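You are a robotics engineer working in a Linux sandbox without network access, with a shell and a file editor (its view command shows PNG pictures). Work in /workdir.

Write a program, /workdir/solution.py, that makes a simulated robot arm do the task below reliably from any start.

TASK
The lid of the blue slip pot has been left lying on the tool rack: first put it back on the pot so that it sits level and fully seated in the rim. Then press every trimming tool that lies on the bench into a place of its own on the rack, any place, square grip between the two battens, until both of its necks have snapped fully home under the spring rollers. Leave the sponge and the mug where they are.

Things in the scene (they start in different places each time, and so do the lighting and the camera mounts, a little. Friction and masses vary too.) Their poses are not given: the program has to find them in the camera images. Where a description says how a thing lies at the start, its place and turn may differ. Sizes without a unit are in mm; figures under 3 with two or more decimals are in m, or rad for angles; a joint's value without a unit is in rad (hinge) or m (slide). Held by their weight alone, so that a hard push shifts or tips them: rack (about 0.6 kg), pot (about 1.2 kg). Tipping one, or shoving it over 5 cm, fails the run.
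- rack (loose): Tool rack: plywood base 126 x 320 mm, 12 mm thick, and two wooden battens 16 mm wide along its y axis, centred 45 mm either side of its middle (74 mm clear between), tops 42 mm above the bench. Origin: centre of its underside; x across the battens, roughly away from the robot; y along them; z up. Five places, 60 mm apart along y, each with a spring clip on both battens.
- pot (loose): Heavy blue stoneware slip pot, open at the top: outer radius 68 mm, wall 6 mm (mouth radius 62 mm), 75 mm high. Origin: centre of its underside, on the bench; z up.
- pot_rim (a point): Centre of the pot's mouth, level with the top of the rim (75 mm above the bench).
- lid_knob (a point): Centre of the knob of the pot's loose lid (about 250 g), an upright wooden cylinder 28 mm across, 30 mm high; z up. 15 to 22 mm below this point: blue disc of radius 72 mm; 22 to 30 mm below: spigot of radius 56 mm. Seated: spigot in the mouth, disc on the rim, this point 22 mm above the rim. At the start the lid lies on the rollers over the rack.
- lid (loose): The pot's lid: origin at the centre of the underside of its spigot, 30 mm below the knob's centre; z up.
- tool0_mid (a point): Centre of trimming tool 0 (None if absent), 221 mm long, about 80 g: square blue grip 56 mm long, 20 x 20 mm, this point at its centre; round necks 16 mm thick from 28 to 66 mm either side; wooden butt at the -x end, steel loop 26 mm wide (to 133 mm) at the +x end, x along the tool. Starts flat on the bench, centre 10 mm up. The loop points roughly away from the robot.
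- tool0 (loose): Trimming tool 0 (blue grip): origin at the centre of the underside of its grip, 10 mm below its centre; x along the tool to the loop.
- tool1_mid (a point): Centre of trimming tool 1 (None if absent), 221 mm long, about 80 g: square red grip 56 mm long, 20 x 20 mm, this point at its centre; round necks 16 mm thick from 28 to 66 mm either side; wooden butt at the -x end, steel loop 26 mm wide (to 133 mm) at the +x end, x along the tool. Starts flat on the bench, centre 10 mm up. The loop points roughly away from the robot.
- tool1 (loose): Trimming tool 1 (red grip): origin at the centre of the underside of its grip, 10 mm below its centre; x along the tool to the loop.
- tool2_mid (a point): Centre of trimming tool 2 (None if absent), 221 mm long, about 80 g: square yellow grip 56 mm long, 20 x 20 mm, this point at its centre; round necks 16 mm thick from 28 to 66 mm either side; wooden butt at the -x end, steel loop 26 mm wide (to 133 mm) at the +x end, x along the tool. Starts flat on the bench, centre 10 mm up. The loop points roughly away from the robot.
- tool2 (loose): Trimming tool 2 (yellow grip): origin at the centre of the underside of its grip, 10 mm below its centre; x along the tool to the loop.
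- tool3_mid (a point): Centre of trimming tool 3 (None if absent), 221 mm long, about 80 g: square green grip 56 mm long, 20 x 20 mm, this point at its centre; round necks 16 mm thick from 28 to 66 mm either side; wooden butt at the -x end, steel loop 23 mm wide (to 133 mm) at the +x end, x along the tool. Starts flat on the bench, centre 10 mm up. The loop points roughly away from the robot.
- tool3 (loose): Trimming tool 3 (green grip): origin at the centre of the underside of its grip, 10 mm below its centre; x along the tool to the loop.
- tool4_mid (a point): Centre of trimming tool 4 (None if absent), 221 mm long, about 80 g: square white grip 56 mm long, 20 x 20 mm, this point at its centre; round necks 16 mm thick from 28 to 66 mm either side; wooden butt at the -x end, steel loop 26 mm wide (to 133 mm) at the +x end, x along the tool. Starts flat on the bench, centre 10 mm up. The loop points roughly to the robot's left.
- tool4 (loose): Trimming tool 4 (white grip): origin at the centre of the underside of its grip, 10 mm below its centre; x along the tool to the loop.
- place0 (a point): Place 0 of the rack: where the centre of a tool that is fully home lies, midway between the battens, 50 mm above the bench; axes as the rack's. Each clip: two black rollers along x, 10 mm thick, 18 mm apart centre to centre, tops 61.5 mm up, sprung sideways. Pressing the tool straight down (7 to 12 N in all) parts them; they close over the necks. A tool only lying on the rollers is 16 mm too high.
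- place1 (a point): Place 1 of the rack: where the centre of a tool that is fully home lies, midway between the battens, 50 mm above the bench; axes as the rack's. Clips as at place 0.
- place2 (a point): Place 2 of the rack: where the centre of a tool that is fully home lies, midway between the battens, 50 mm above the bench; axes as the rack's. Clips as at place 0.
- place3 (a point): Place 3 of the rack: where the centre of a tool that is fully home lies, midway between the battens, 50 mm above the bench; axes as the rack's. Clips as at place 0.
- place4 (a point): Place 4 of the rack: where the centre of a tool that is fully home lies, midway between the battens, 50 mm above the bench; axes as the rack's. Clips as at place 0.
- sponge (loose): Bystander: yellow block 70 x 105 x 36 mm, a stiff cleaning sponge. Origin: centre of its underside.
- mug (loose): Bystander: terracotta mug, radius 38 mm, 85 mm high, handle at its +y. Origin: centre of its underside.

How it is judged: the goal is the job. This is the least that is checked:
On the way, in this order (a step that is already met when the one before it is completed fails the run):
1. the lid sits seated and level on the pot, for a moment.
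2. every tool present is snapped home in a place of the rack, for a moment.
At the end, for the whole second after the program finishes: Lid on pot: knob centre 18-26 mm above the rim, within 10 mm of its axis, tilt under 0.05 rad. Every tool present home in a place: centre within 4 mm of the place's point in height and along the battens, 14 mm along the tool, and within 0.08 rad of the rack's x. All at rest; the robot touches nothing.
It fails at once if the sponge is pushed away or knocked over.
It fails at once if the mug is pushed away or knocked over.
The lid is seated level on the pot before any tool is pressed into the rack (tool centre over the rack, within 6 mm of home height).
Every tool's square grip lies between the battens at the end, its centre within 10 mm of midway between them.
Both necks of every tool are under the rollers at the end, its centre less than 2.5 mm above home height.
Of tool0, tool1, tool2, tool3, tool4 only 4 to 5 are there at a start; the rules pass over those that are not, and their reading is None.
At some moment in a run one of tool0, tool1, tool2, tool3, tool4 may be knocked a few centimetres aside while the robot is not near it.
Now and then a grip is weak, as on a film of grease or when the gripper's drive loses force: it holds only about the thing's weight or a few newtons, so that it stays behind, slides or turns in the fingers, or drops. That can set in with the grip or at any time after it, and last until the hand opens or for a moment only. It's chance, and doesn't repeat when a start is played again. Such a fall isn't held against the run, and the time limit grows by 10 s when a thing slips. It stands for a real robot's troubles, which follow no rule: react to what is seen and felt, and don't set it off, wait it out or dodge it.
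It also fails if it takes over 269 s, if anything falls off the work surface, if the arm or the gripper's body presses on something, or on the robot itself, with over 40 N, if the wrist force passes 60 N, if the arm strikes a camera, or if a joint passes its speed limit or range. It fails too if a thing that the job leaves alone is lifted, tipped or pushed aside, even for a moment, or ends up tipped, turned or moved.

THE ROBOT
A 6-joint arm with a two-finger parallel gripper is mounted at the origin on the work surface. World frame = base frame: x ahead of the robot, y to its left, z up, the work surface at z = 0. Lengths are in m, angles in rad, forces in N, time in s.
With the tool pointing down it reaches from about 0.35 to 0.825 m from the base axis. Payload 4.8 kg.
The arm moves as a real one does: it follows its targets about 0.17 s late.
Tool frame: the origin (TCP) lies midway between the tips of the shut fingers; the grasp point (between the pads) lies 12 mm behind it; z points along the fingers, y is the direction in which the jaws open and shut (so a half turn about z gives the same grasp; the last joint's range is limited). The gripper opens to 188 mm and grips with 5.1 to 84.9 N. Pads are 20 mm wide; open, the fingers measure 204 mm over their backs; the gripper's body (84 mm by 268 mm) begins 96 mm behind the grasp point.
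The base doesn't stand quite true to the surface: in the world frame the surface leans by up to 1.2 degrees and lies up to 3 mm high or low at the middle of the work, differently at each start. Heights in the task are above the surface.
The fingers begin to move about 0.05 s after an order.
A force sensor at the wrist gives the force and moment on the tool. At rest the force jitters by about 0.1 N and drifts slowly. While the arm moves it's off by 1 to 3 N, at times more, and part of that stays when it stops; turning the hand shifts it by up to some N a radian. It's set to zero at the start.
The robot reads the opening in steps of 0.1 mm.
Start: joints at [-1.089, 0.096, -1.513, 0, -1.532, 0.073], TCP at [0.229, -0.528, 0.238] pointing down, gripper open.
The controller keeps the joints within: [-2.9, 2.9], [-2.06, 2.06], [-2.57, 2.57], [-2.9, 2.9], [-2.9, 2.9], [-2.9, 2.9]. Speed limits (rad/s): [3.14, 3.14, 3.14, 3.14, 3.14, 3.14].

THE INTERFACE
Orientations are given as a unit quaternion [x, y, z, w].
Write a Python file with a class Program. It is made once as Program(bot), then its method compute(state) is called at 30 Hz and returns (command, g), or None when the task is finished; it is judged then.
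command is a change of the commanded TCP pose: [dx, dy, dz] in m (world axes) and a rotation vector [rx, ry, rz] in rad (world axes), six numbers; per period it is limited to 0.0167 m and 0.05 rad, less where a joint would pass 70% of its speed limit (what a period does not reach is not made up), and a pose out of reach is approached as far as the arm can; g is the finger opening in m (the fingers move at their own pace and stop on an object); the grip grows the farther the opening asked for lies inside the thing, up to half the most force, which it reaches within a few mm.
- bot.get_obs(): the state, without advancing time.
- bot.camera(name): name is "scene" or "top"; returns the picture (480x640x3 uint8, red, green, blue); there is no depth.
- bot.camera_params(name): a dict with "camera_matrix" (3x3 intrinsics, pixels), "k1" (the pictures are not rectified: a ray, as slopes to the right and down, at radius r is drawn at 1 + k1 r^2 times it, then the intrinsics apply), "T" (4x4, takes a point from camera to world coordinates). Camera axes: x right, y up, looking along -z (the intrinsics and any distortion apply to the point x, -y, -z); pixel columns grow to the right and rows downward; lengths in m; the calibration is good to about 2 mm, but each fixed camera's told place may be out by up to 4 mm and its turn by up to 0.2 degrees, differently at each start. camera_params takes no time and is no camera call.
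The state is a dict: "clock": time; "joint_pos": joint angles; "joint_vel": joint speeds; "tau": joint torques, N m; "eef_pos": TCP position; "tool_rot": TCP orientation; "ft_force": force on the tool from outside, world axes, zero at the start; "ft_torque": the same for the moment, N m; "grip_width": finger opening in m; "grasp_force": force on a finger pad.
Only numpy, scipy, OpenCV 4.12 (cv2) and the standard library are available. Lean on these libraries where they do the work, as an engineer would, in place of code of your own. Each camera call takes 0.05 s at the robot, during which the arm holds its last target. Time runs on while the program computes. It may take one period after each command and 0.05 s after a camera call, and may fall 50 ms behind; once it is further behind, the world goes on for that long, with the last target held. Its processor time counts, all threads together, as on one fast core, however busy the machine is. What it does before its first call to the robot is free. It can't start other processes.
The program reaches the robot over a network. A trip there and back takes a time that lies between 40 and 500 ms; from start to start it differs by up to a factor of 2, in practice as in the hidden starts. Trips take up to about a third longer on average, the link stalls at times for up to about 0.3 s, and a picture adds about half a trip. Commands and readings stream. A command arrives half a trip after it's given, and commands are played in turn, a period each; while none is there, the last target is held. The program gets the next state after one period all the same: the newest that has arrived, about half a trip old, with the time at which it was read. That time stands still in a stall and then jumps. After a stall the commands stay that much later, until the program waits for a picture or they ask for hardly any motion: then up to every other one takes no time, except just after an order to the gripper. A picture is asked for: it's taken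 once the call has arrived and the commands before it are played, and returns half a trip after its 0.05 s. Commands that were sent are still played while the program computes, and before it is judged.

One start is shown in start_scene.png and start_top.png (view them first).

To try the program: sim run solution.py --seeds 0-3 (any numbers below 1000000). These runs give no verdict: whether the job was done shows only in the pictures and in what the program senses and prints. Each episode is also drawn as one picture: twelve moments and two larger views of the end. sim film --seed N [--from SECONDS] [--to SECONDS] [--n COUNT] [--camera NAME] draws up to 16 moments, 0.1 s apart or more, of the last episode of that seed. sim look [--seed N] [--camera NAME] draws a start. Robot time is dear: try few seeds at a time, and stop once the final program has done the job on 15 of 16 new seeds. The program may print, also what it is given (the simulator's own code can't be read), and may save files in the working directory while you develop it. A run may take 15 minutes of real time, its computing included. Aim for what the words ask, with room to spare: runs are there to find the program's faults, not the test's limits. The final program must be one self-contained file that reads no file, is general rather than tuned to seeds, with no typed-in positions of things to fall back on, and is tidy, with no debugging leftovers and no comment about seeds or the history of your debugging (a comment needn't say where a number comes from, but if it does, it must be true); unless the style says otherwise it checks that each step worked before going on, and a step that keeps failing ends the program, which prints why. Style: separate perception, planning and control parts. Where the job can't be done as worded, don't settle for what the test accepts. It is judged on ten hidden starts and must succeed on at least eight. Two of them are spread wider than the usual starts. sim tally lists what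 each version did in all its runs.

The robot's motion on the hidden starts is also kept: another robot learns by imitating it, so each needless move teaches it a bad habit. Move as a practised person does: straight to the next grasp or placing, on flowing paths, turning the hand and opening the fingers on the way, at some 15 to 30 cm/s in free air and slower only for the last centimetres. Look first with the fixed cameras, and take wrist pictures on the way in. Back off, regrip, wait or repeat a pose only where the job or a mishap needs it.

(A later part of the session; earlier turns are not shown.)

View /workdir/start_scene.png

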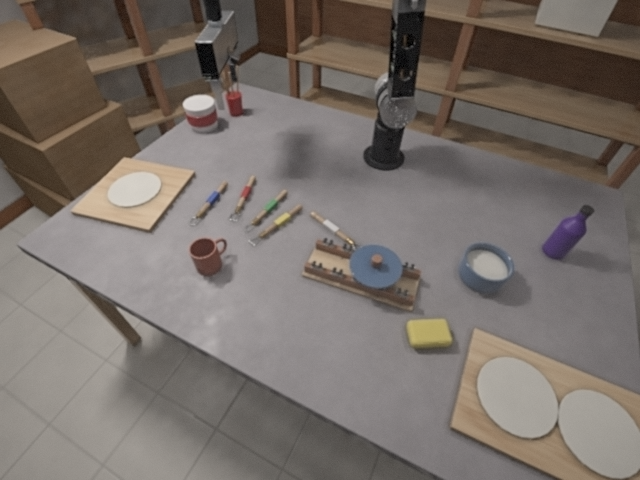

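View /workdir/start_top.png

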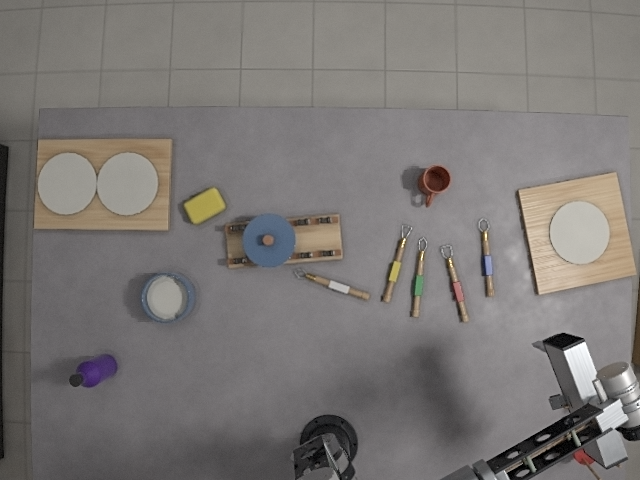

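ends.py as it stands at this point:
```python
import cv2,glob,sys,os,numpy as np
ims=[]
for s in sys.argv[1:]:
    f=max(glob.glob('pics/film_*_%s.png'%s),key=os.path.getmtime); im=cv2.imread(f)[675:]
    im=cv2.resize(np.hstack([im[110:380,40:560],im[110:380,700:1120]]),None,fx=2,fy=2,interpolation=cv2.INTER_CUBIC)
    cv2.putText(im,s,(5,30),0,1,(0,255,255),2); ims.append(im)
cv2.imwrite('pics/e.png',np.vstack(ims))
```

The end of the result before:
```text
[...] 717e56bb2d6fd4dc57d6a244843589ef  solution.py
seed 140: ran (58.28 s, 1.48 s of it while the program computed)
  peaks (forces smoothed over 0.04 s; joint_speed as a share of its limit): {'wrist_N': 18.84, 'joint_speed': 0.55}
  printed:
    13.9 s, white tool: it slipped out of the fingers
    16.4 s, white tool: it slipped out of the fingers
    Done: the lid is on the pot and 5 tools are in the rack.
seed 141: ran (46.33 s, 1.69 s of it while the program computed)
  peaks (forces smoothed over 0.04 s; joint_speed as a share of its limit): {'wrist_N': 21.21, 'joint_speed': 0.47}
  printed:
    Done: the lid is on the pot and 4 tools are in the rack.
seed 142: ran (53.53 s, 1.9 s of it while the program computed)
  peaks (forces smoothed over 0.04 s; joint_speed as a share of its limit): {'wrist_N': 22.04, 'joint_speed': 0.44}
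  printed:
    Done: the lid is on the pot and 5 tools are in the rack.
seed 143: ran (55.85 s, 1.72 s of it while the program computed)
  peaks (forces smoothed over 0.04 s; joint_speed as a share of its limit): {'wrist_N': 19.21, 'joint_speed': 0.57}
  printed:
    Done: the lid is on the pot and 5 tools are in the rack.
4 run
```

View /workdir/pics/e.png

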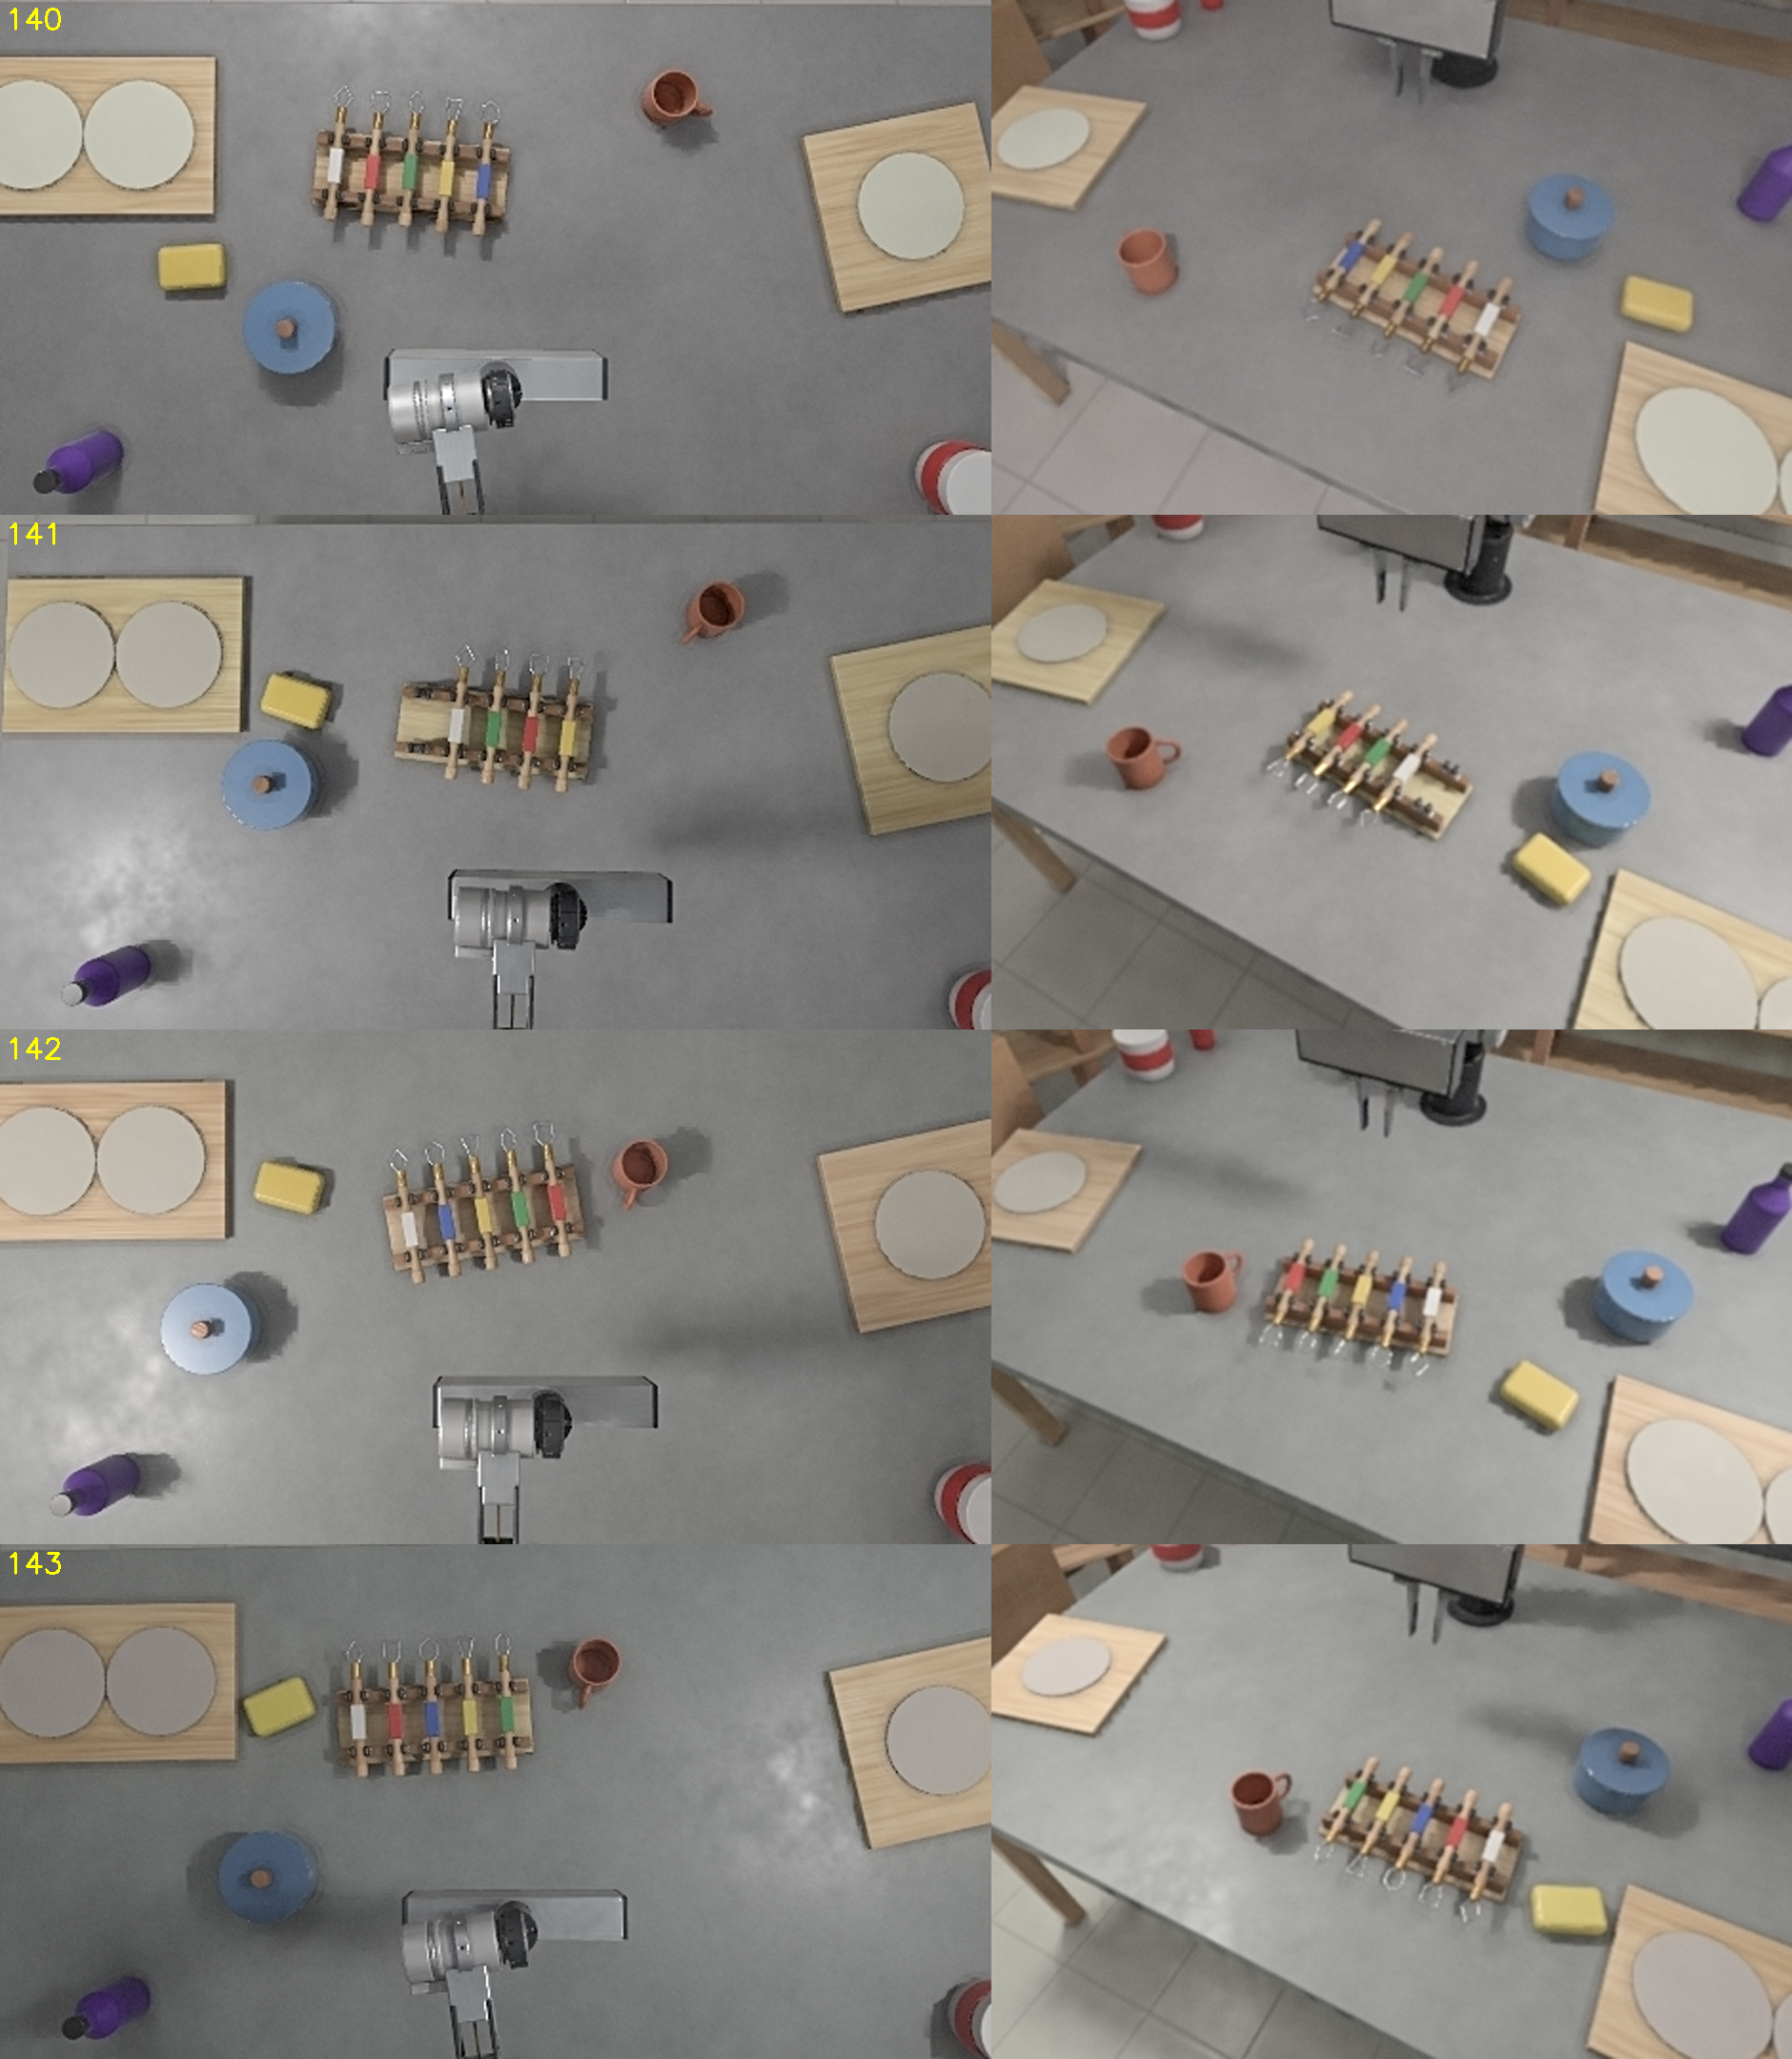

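```bash
cd /workdir && sim run solution.py --seeds 144-147 | grep -v drawn; python3 ends.py 144 145 146 147
```

View /workdir/pics/e.png

```text
seed 144: ran (51.74 s, 1.07 s of it while the program computed)
  peaks (forces smoothed over 0.04 s; joint_speed as a share of its limit): {'wrist_N': 21.76, 'joint_speed': 0.27}
  printed:
    5.8 s, lid: it slipped out of the fingers
    40.9 s, green tool: it slipped out of the fingers
    Done: the lid is on the pot and 4 tools are in the rack.
seed 145: ran (44.54 s, 1.14 s of it while the program computed)
  peaks (forces smoothed over 0.04 s; joint_speed as a share of its limit): {'wrist_N': 19.12, 'joint_speed': 0.54}
  printed:
    Done: the lid is on the pot and 4 tools are in the rack.
seed 146: ran (47.38 s, 0.97 s of it while the program computed)
  peaks (forces smoothed over 0.04 s; joint_speed as a share of its limit): {'wrist_N': 20.07, 'joint_speed': 0.24}
  printed:
    Done: the lid is on the pot and 4 tools are in the rack.
seed 147: ran (51.13 s, 1.2 s of it while the program computed)
  peaks (forces smoothed over 0.04 s; joint_speed as a share of its limit): {'wrist_N': 20.3, 'joint_speed': 0.26}
  printed:
    Done: the lid is on the pot and 4 tools are in the rack.
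4 run
```

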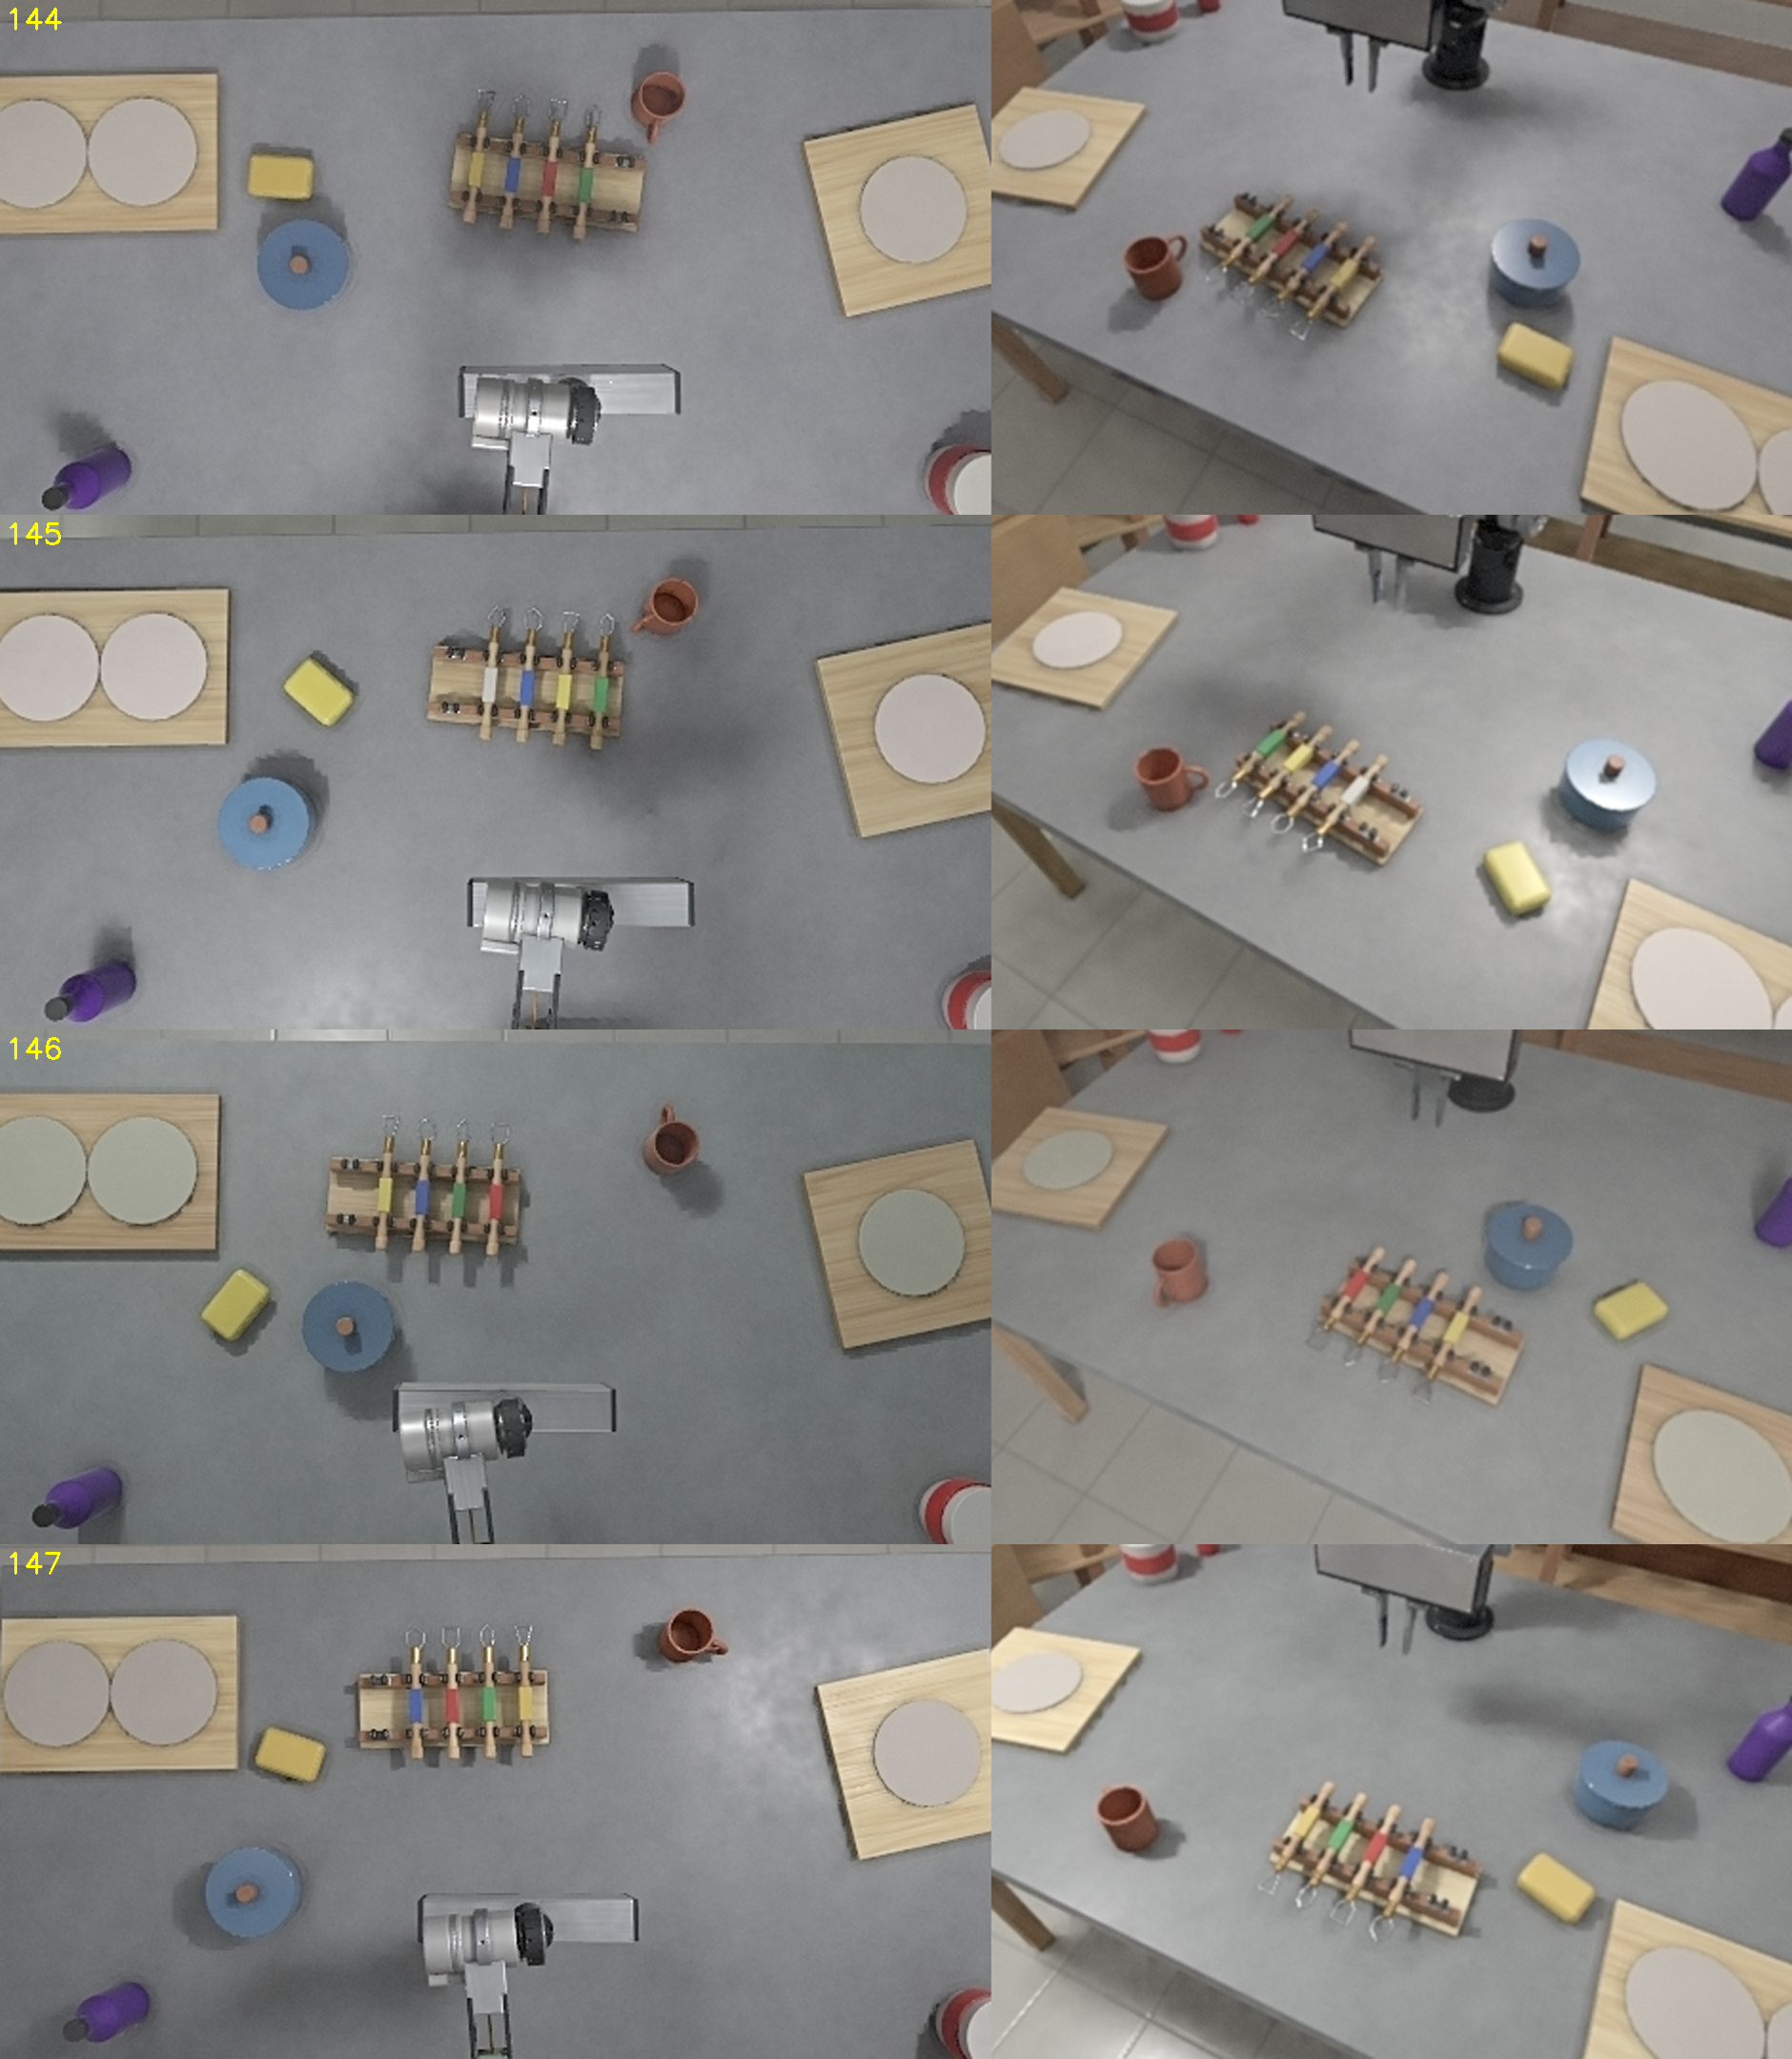

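```bash
cd /workdir && sim run solution.py --seeds 148-151 | grep -v drawn; python3 ends.py 148 149 150 151
```

View /workdir/pics/e.png

```text
seed 148: ran (52.84 s, 1.7 s of it while the program computed)
  peaks (forces smoothed over 0.04 s; joint_speed as a share of its limit): {'wrist_N': 23.54, 'joint_speed': 0.6}
  printed:
    17.0 s, white tool: a finger landed on something
    Done: the lid is on the pot and 4 tools are in the rack.
seed 149: ran (47.82 s, 1.77 s of it while the program computed)
  peaks (forces smoothed over 0.04 s; joint_speed as a share of its limit): {'wrist_N': 22.78, 'joint_speed': 0.52}
  printed:
    14.0 s, white tool: it slipped out of the fingers
    Done: the lid is on the pot and 4 tools are in the rack.
seed 150: ran (47.81 s, 1.41 s of it while the program computed)
  peaks (forces smoothed over 0.04 s; joint_speed as a share of its limit): {'wrist_N': 22.31, 'joint_speed': 0.5}
  printed:
    Done: the lid is on the pot and 4 tools are in the rack.
seed 151: ran (44.21 s, 1.22 s of it while the program computed)
  peaks (forces smoothed over 0.04 s; joint_speed as a share of its limit): {'wrist_N': 22.41, 'joint_speed': 0.54}
  printed:
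    Done: the lid is on the pot and 4 tools are in the rack.
4 run
```

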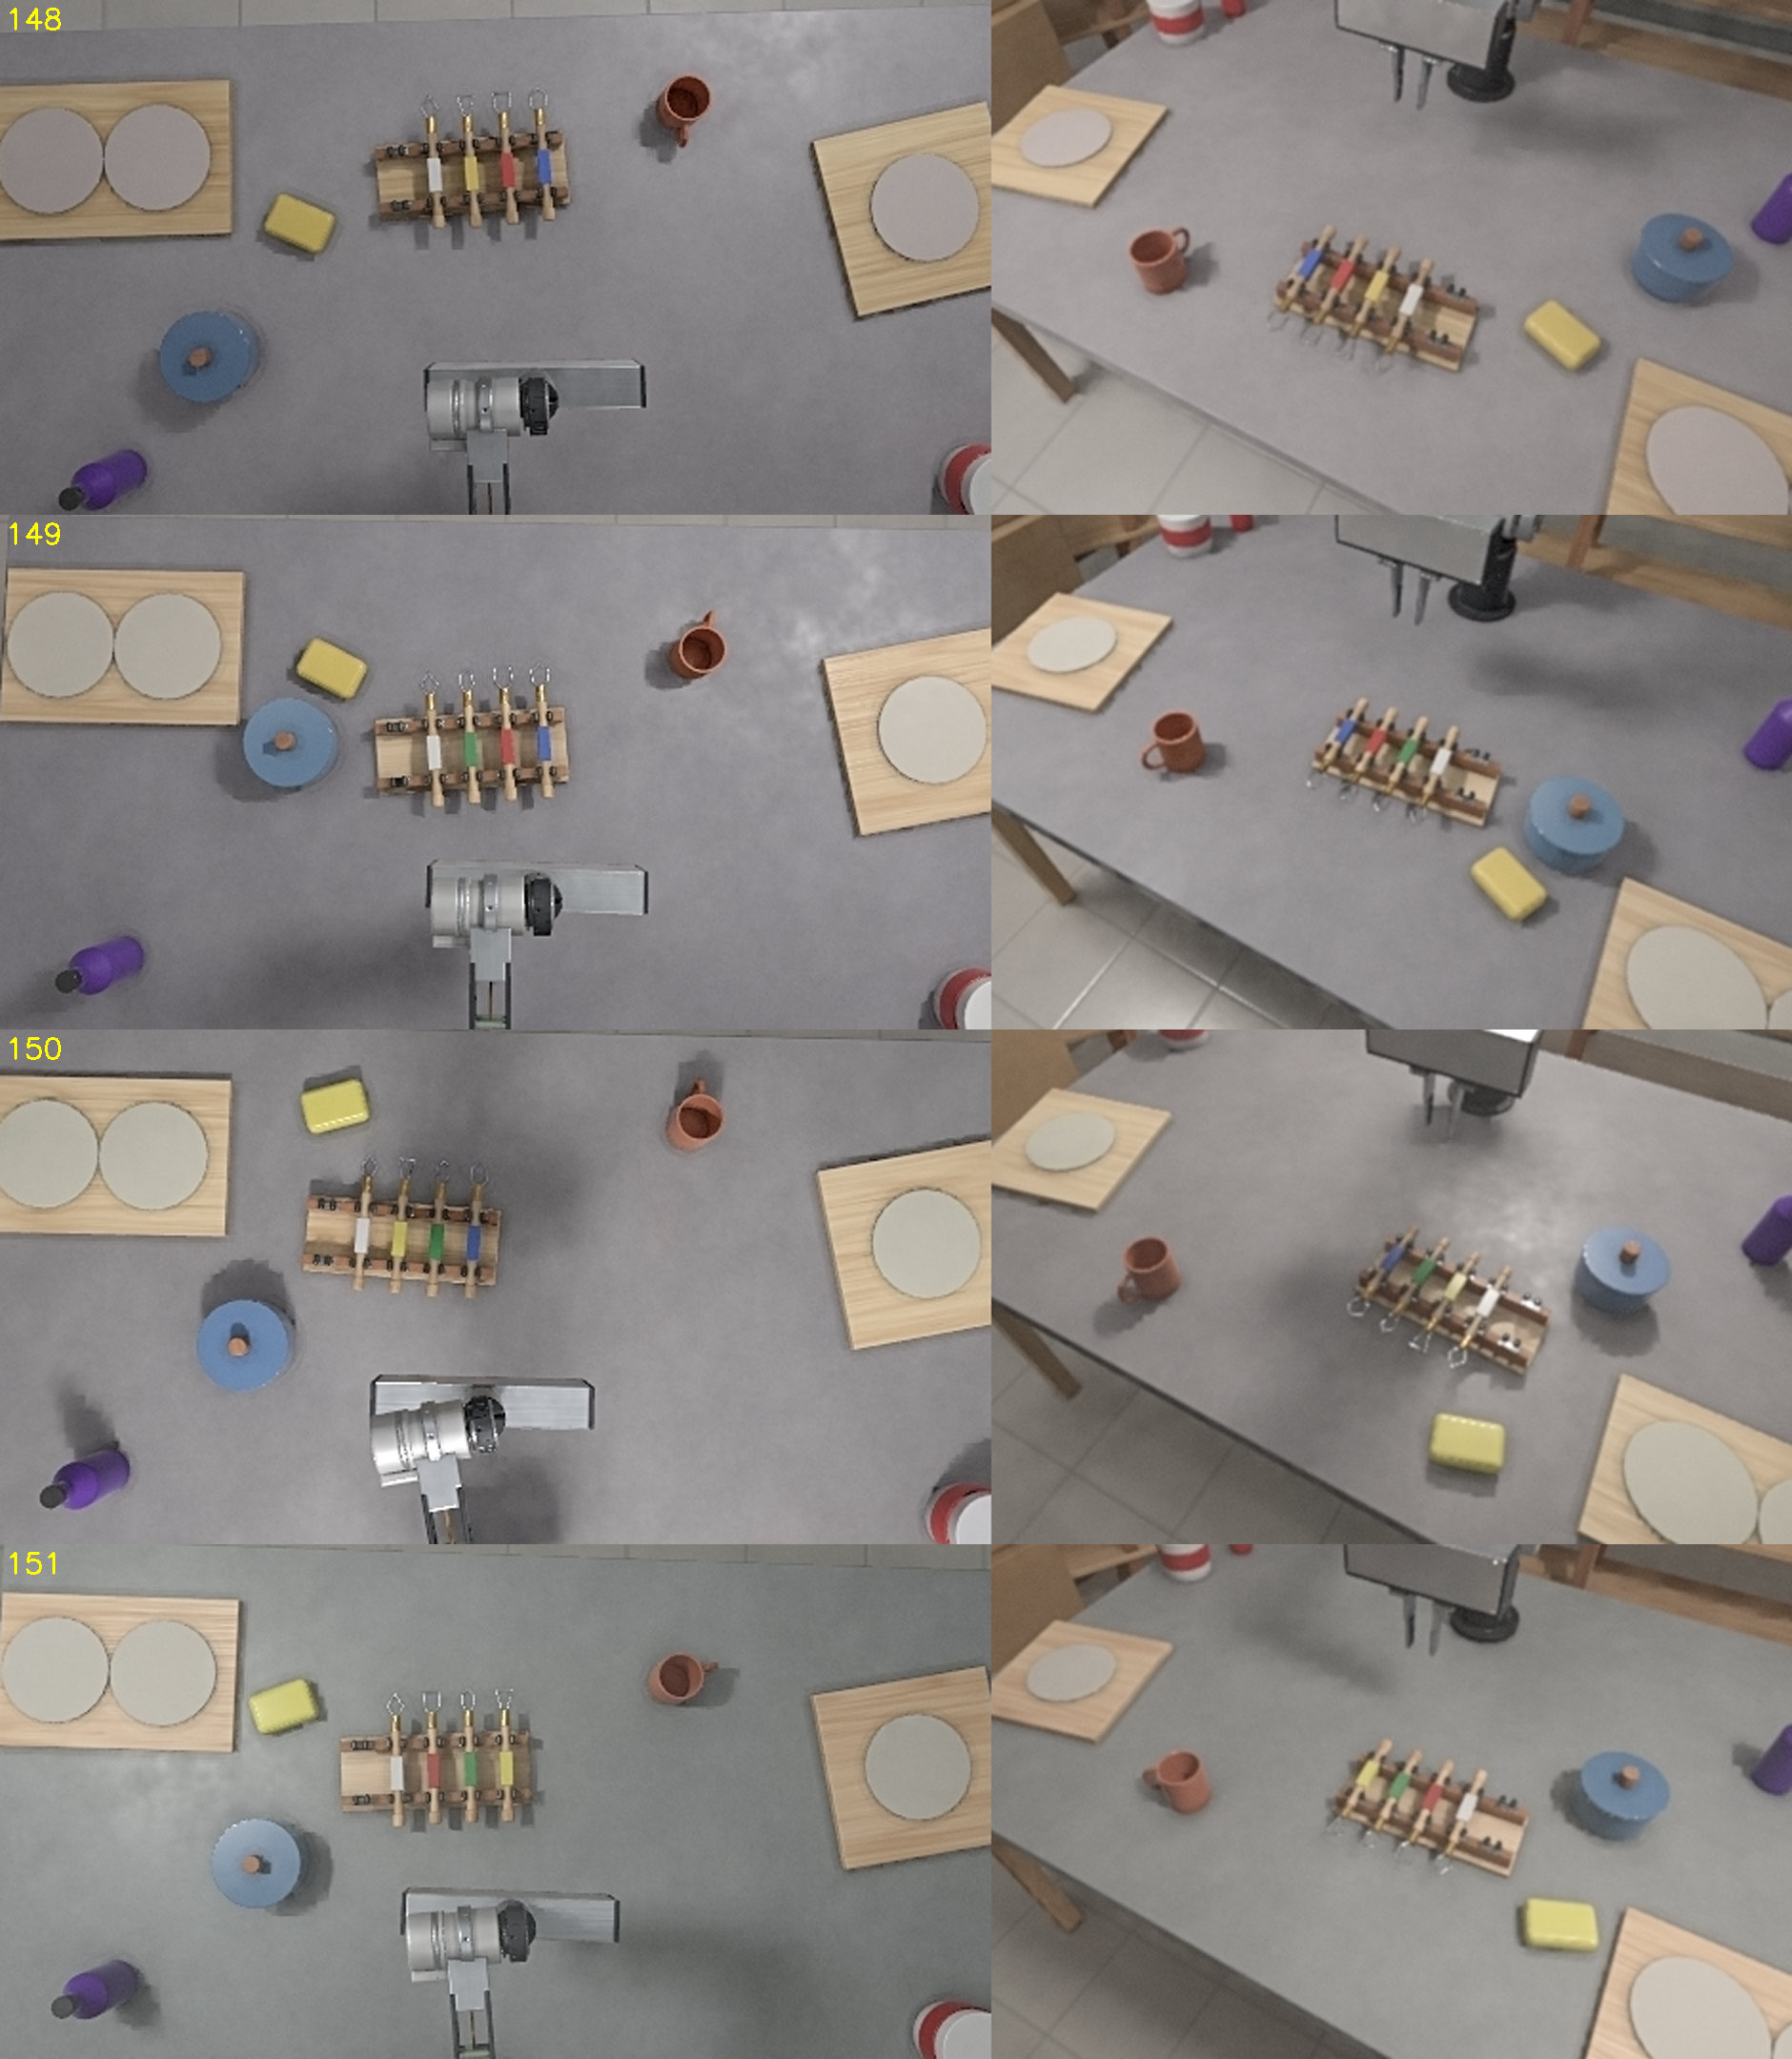

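```bash
cd /workdir && sim film --seed 148 --from 9 --to 24 --n 16 --camera top; cp $(ls -t pics/part_*_148.png | head -1) pics/f.png; sim run solution.py --seeds 152-155 | grep -v drawn; python3 ends.py 152 153 154 155; sim tally | tail -3; md5sum solution.py
```

View /workdir/pics/e.png

View /workdir/pics/f.png

```text
picture: /workdir/pics/part_6_148.png
seed 152: ran (45.93 s, 1.82 s of it while the program computed)
  peaks (forces smoothed over 0.04 s; joint_speed as a share of its limit): {'wrist_N': 21.58, 'joint_speed': 0.43}
  printed:
    Done: the lid is on the pot and 4 tools are in the rack.
seed 153: ran (43.58 s, 1.42 s of it while the program computed)
  peaks (forces smoothed over 0.04 s; joint_speed as a share of its limit): {'wrist_N': 21.88, 'joint_speed': 0.5}
  printed:
    9.2 s, lid: it met the pot too soon
    Done: the lid is on the pot and 4 tools are in the rack.
seed 154: ran (45.95 s, 1.56 s of it while the program computed)
  peaks (forces smoothed over 0.04 s; joint_speed as a share of its limit): {'wrist_N': 21.45, 'joint_speed': 0.56}
  printed:
    Done: the lid is on the pot and 4 tools are in the rack.
seed 155: ran (54.43 s, 1.42 s of it while the program computed)
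  peaks (forces smoothed over 0.04 s; joint_speed as a share of its limit): {'wrist_N': 20.5, 'joint_speed': 0.53}
  printed:
    36.7 s, yellow tool: it slipped out of the fingers
    Done: the lid is on the pot and 5 tools are in the rack.
4 run
version 14, dev.py: 1 runs, on seeds 123; peak wrist force 21 N, highest fall 0 mm, largest shift of a thing to be left alone 0 mm
version 15, solution.py: 8 runs, on seeds 130-137; peak wrist force 27 N, highest fall 0 mm, largest shift of a thing to be left alone 0 mm
version 16, solution.py as it stands: 18 runs, on seeds 100,137,140-155; peak wrist force 24 N, highest fall 1 mm, largest shift of a thing to be left alone 0 mm
717e56bb2d6fd4dc57d6a244843589ef  solution.py
```

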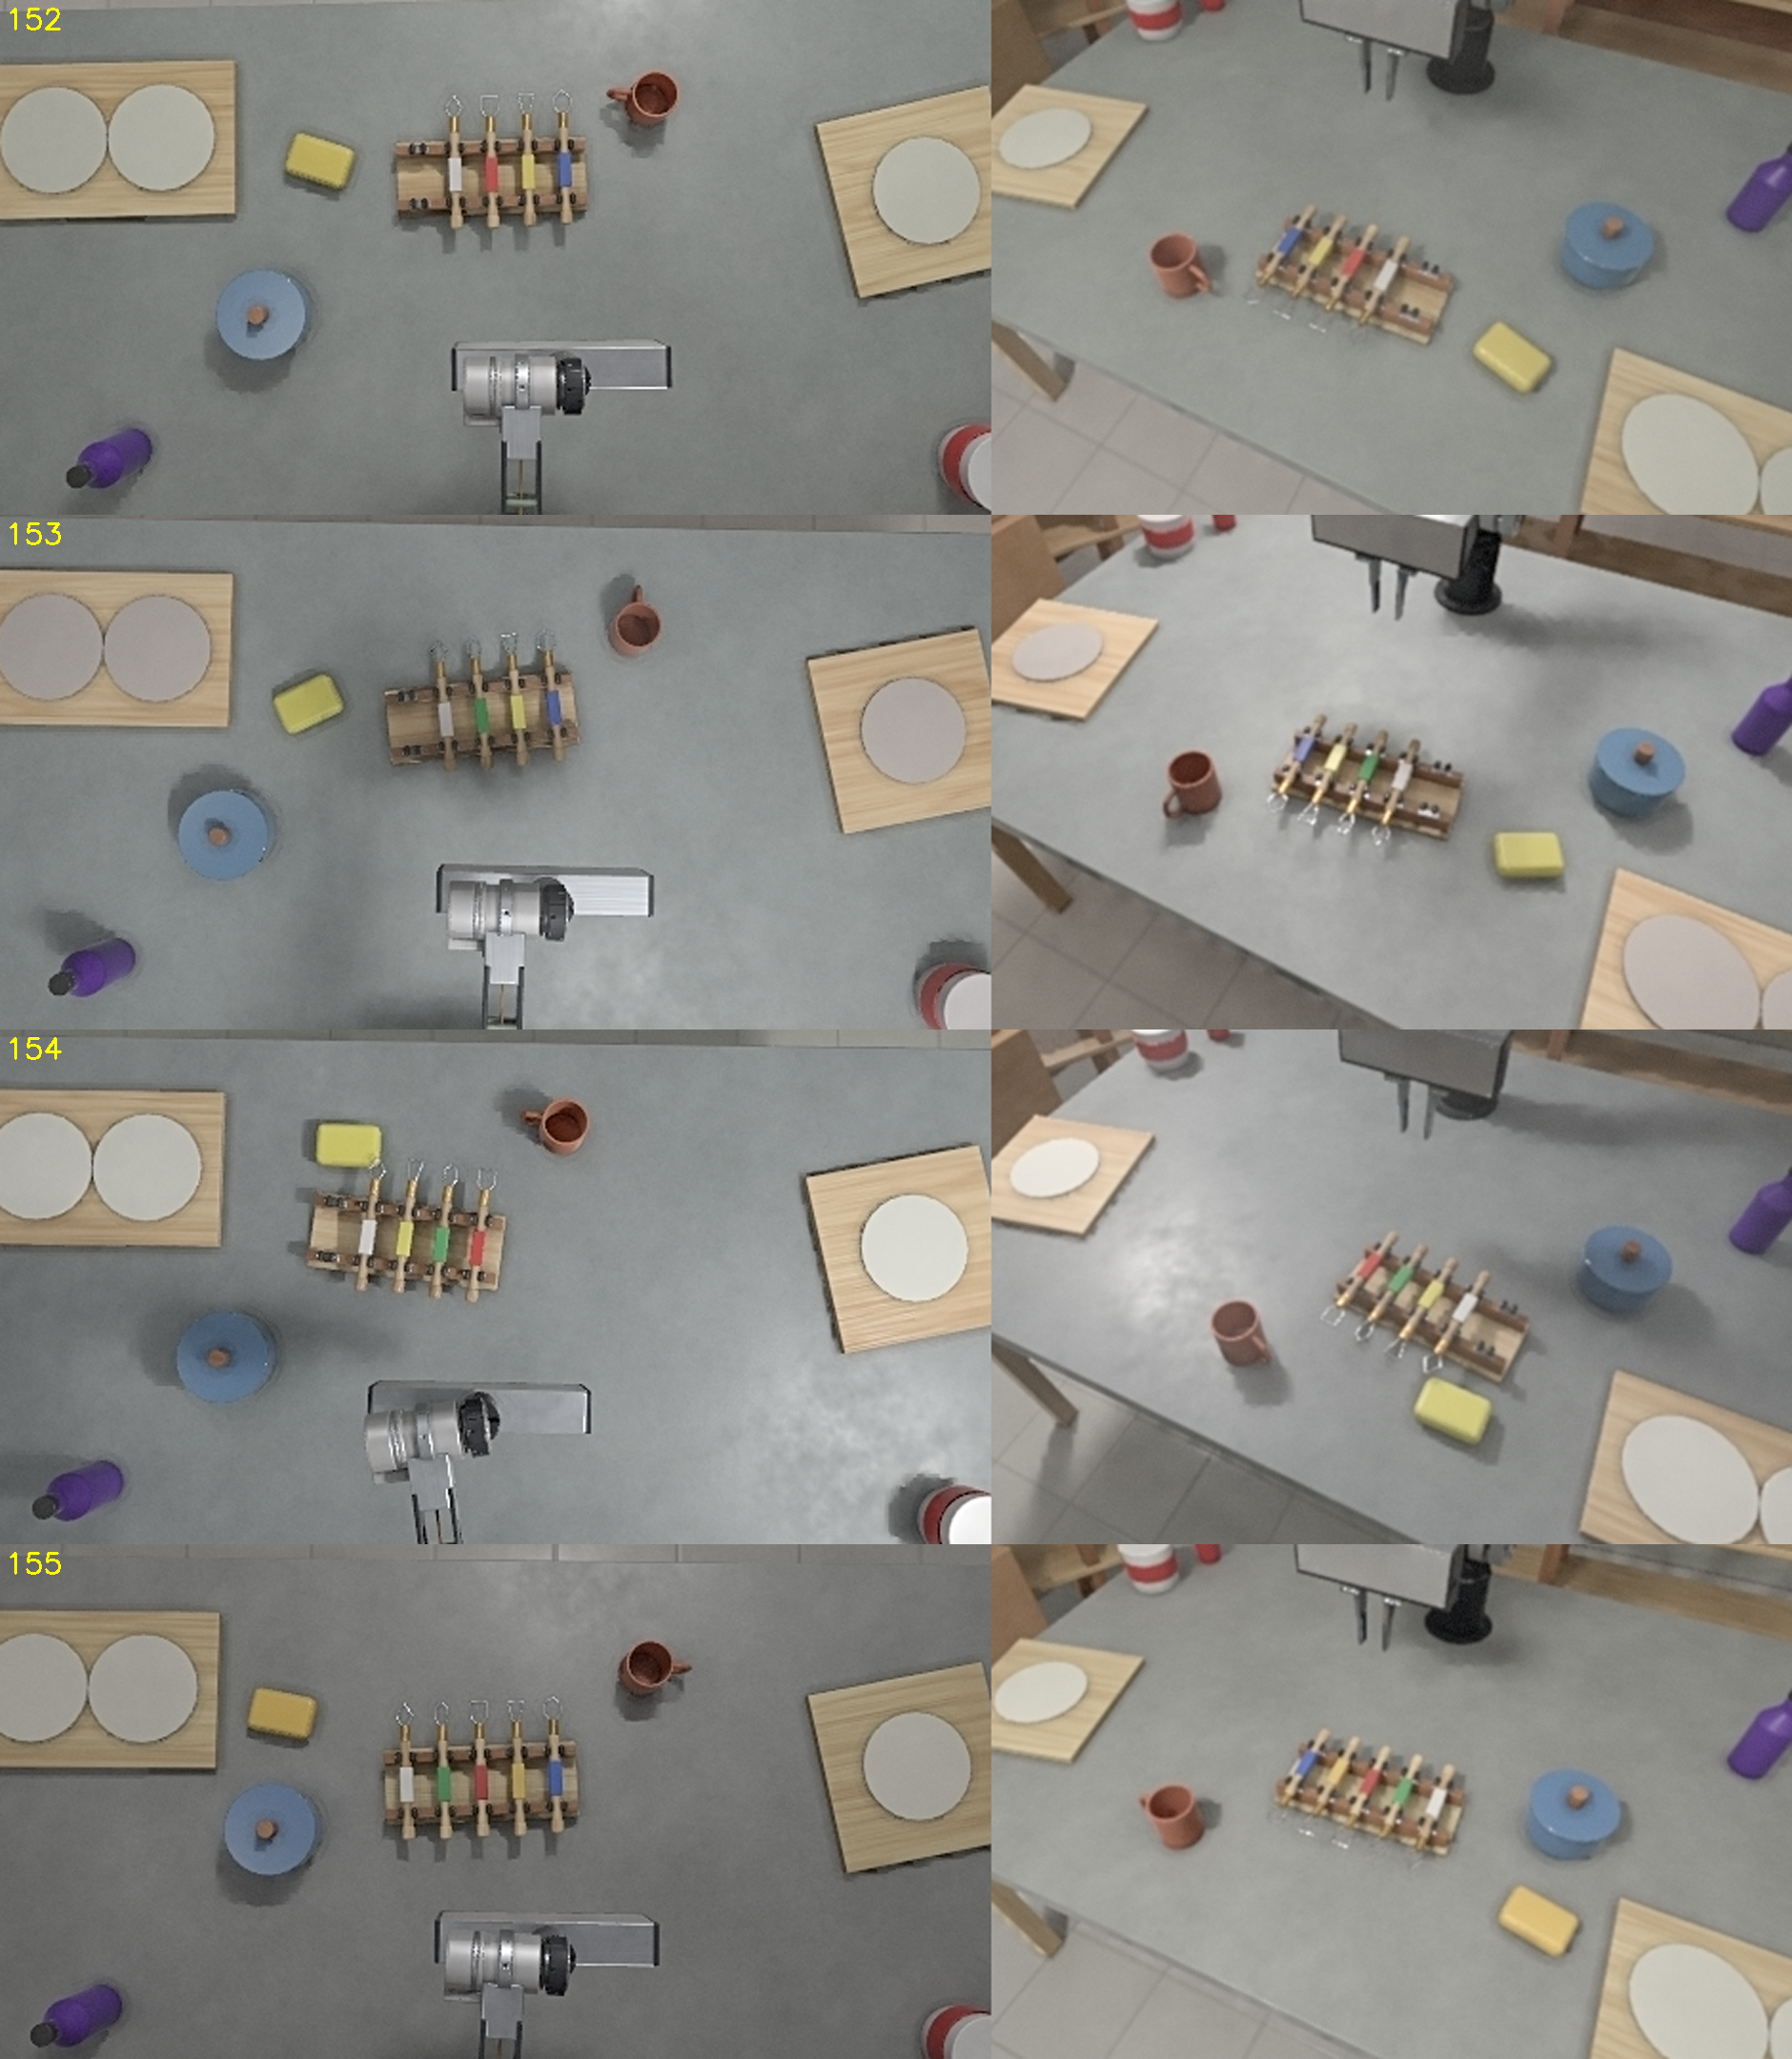

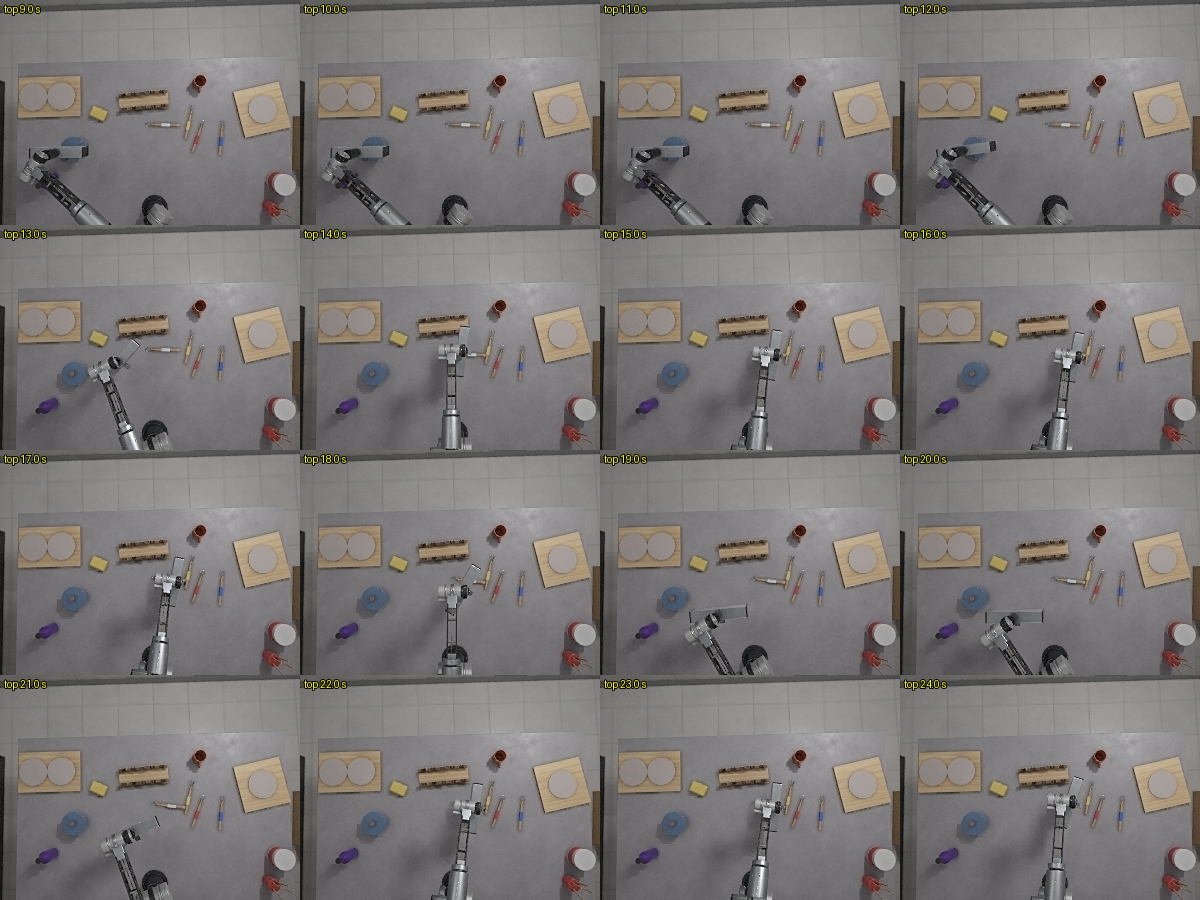

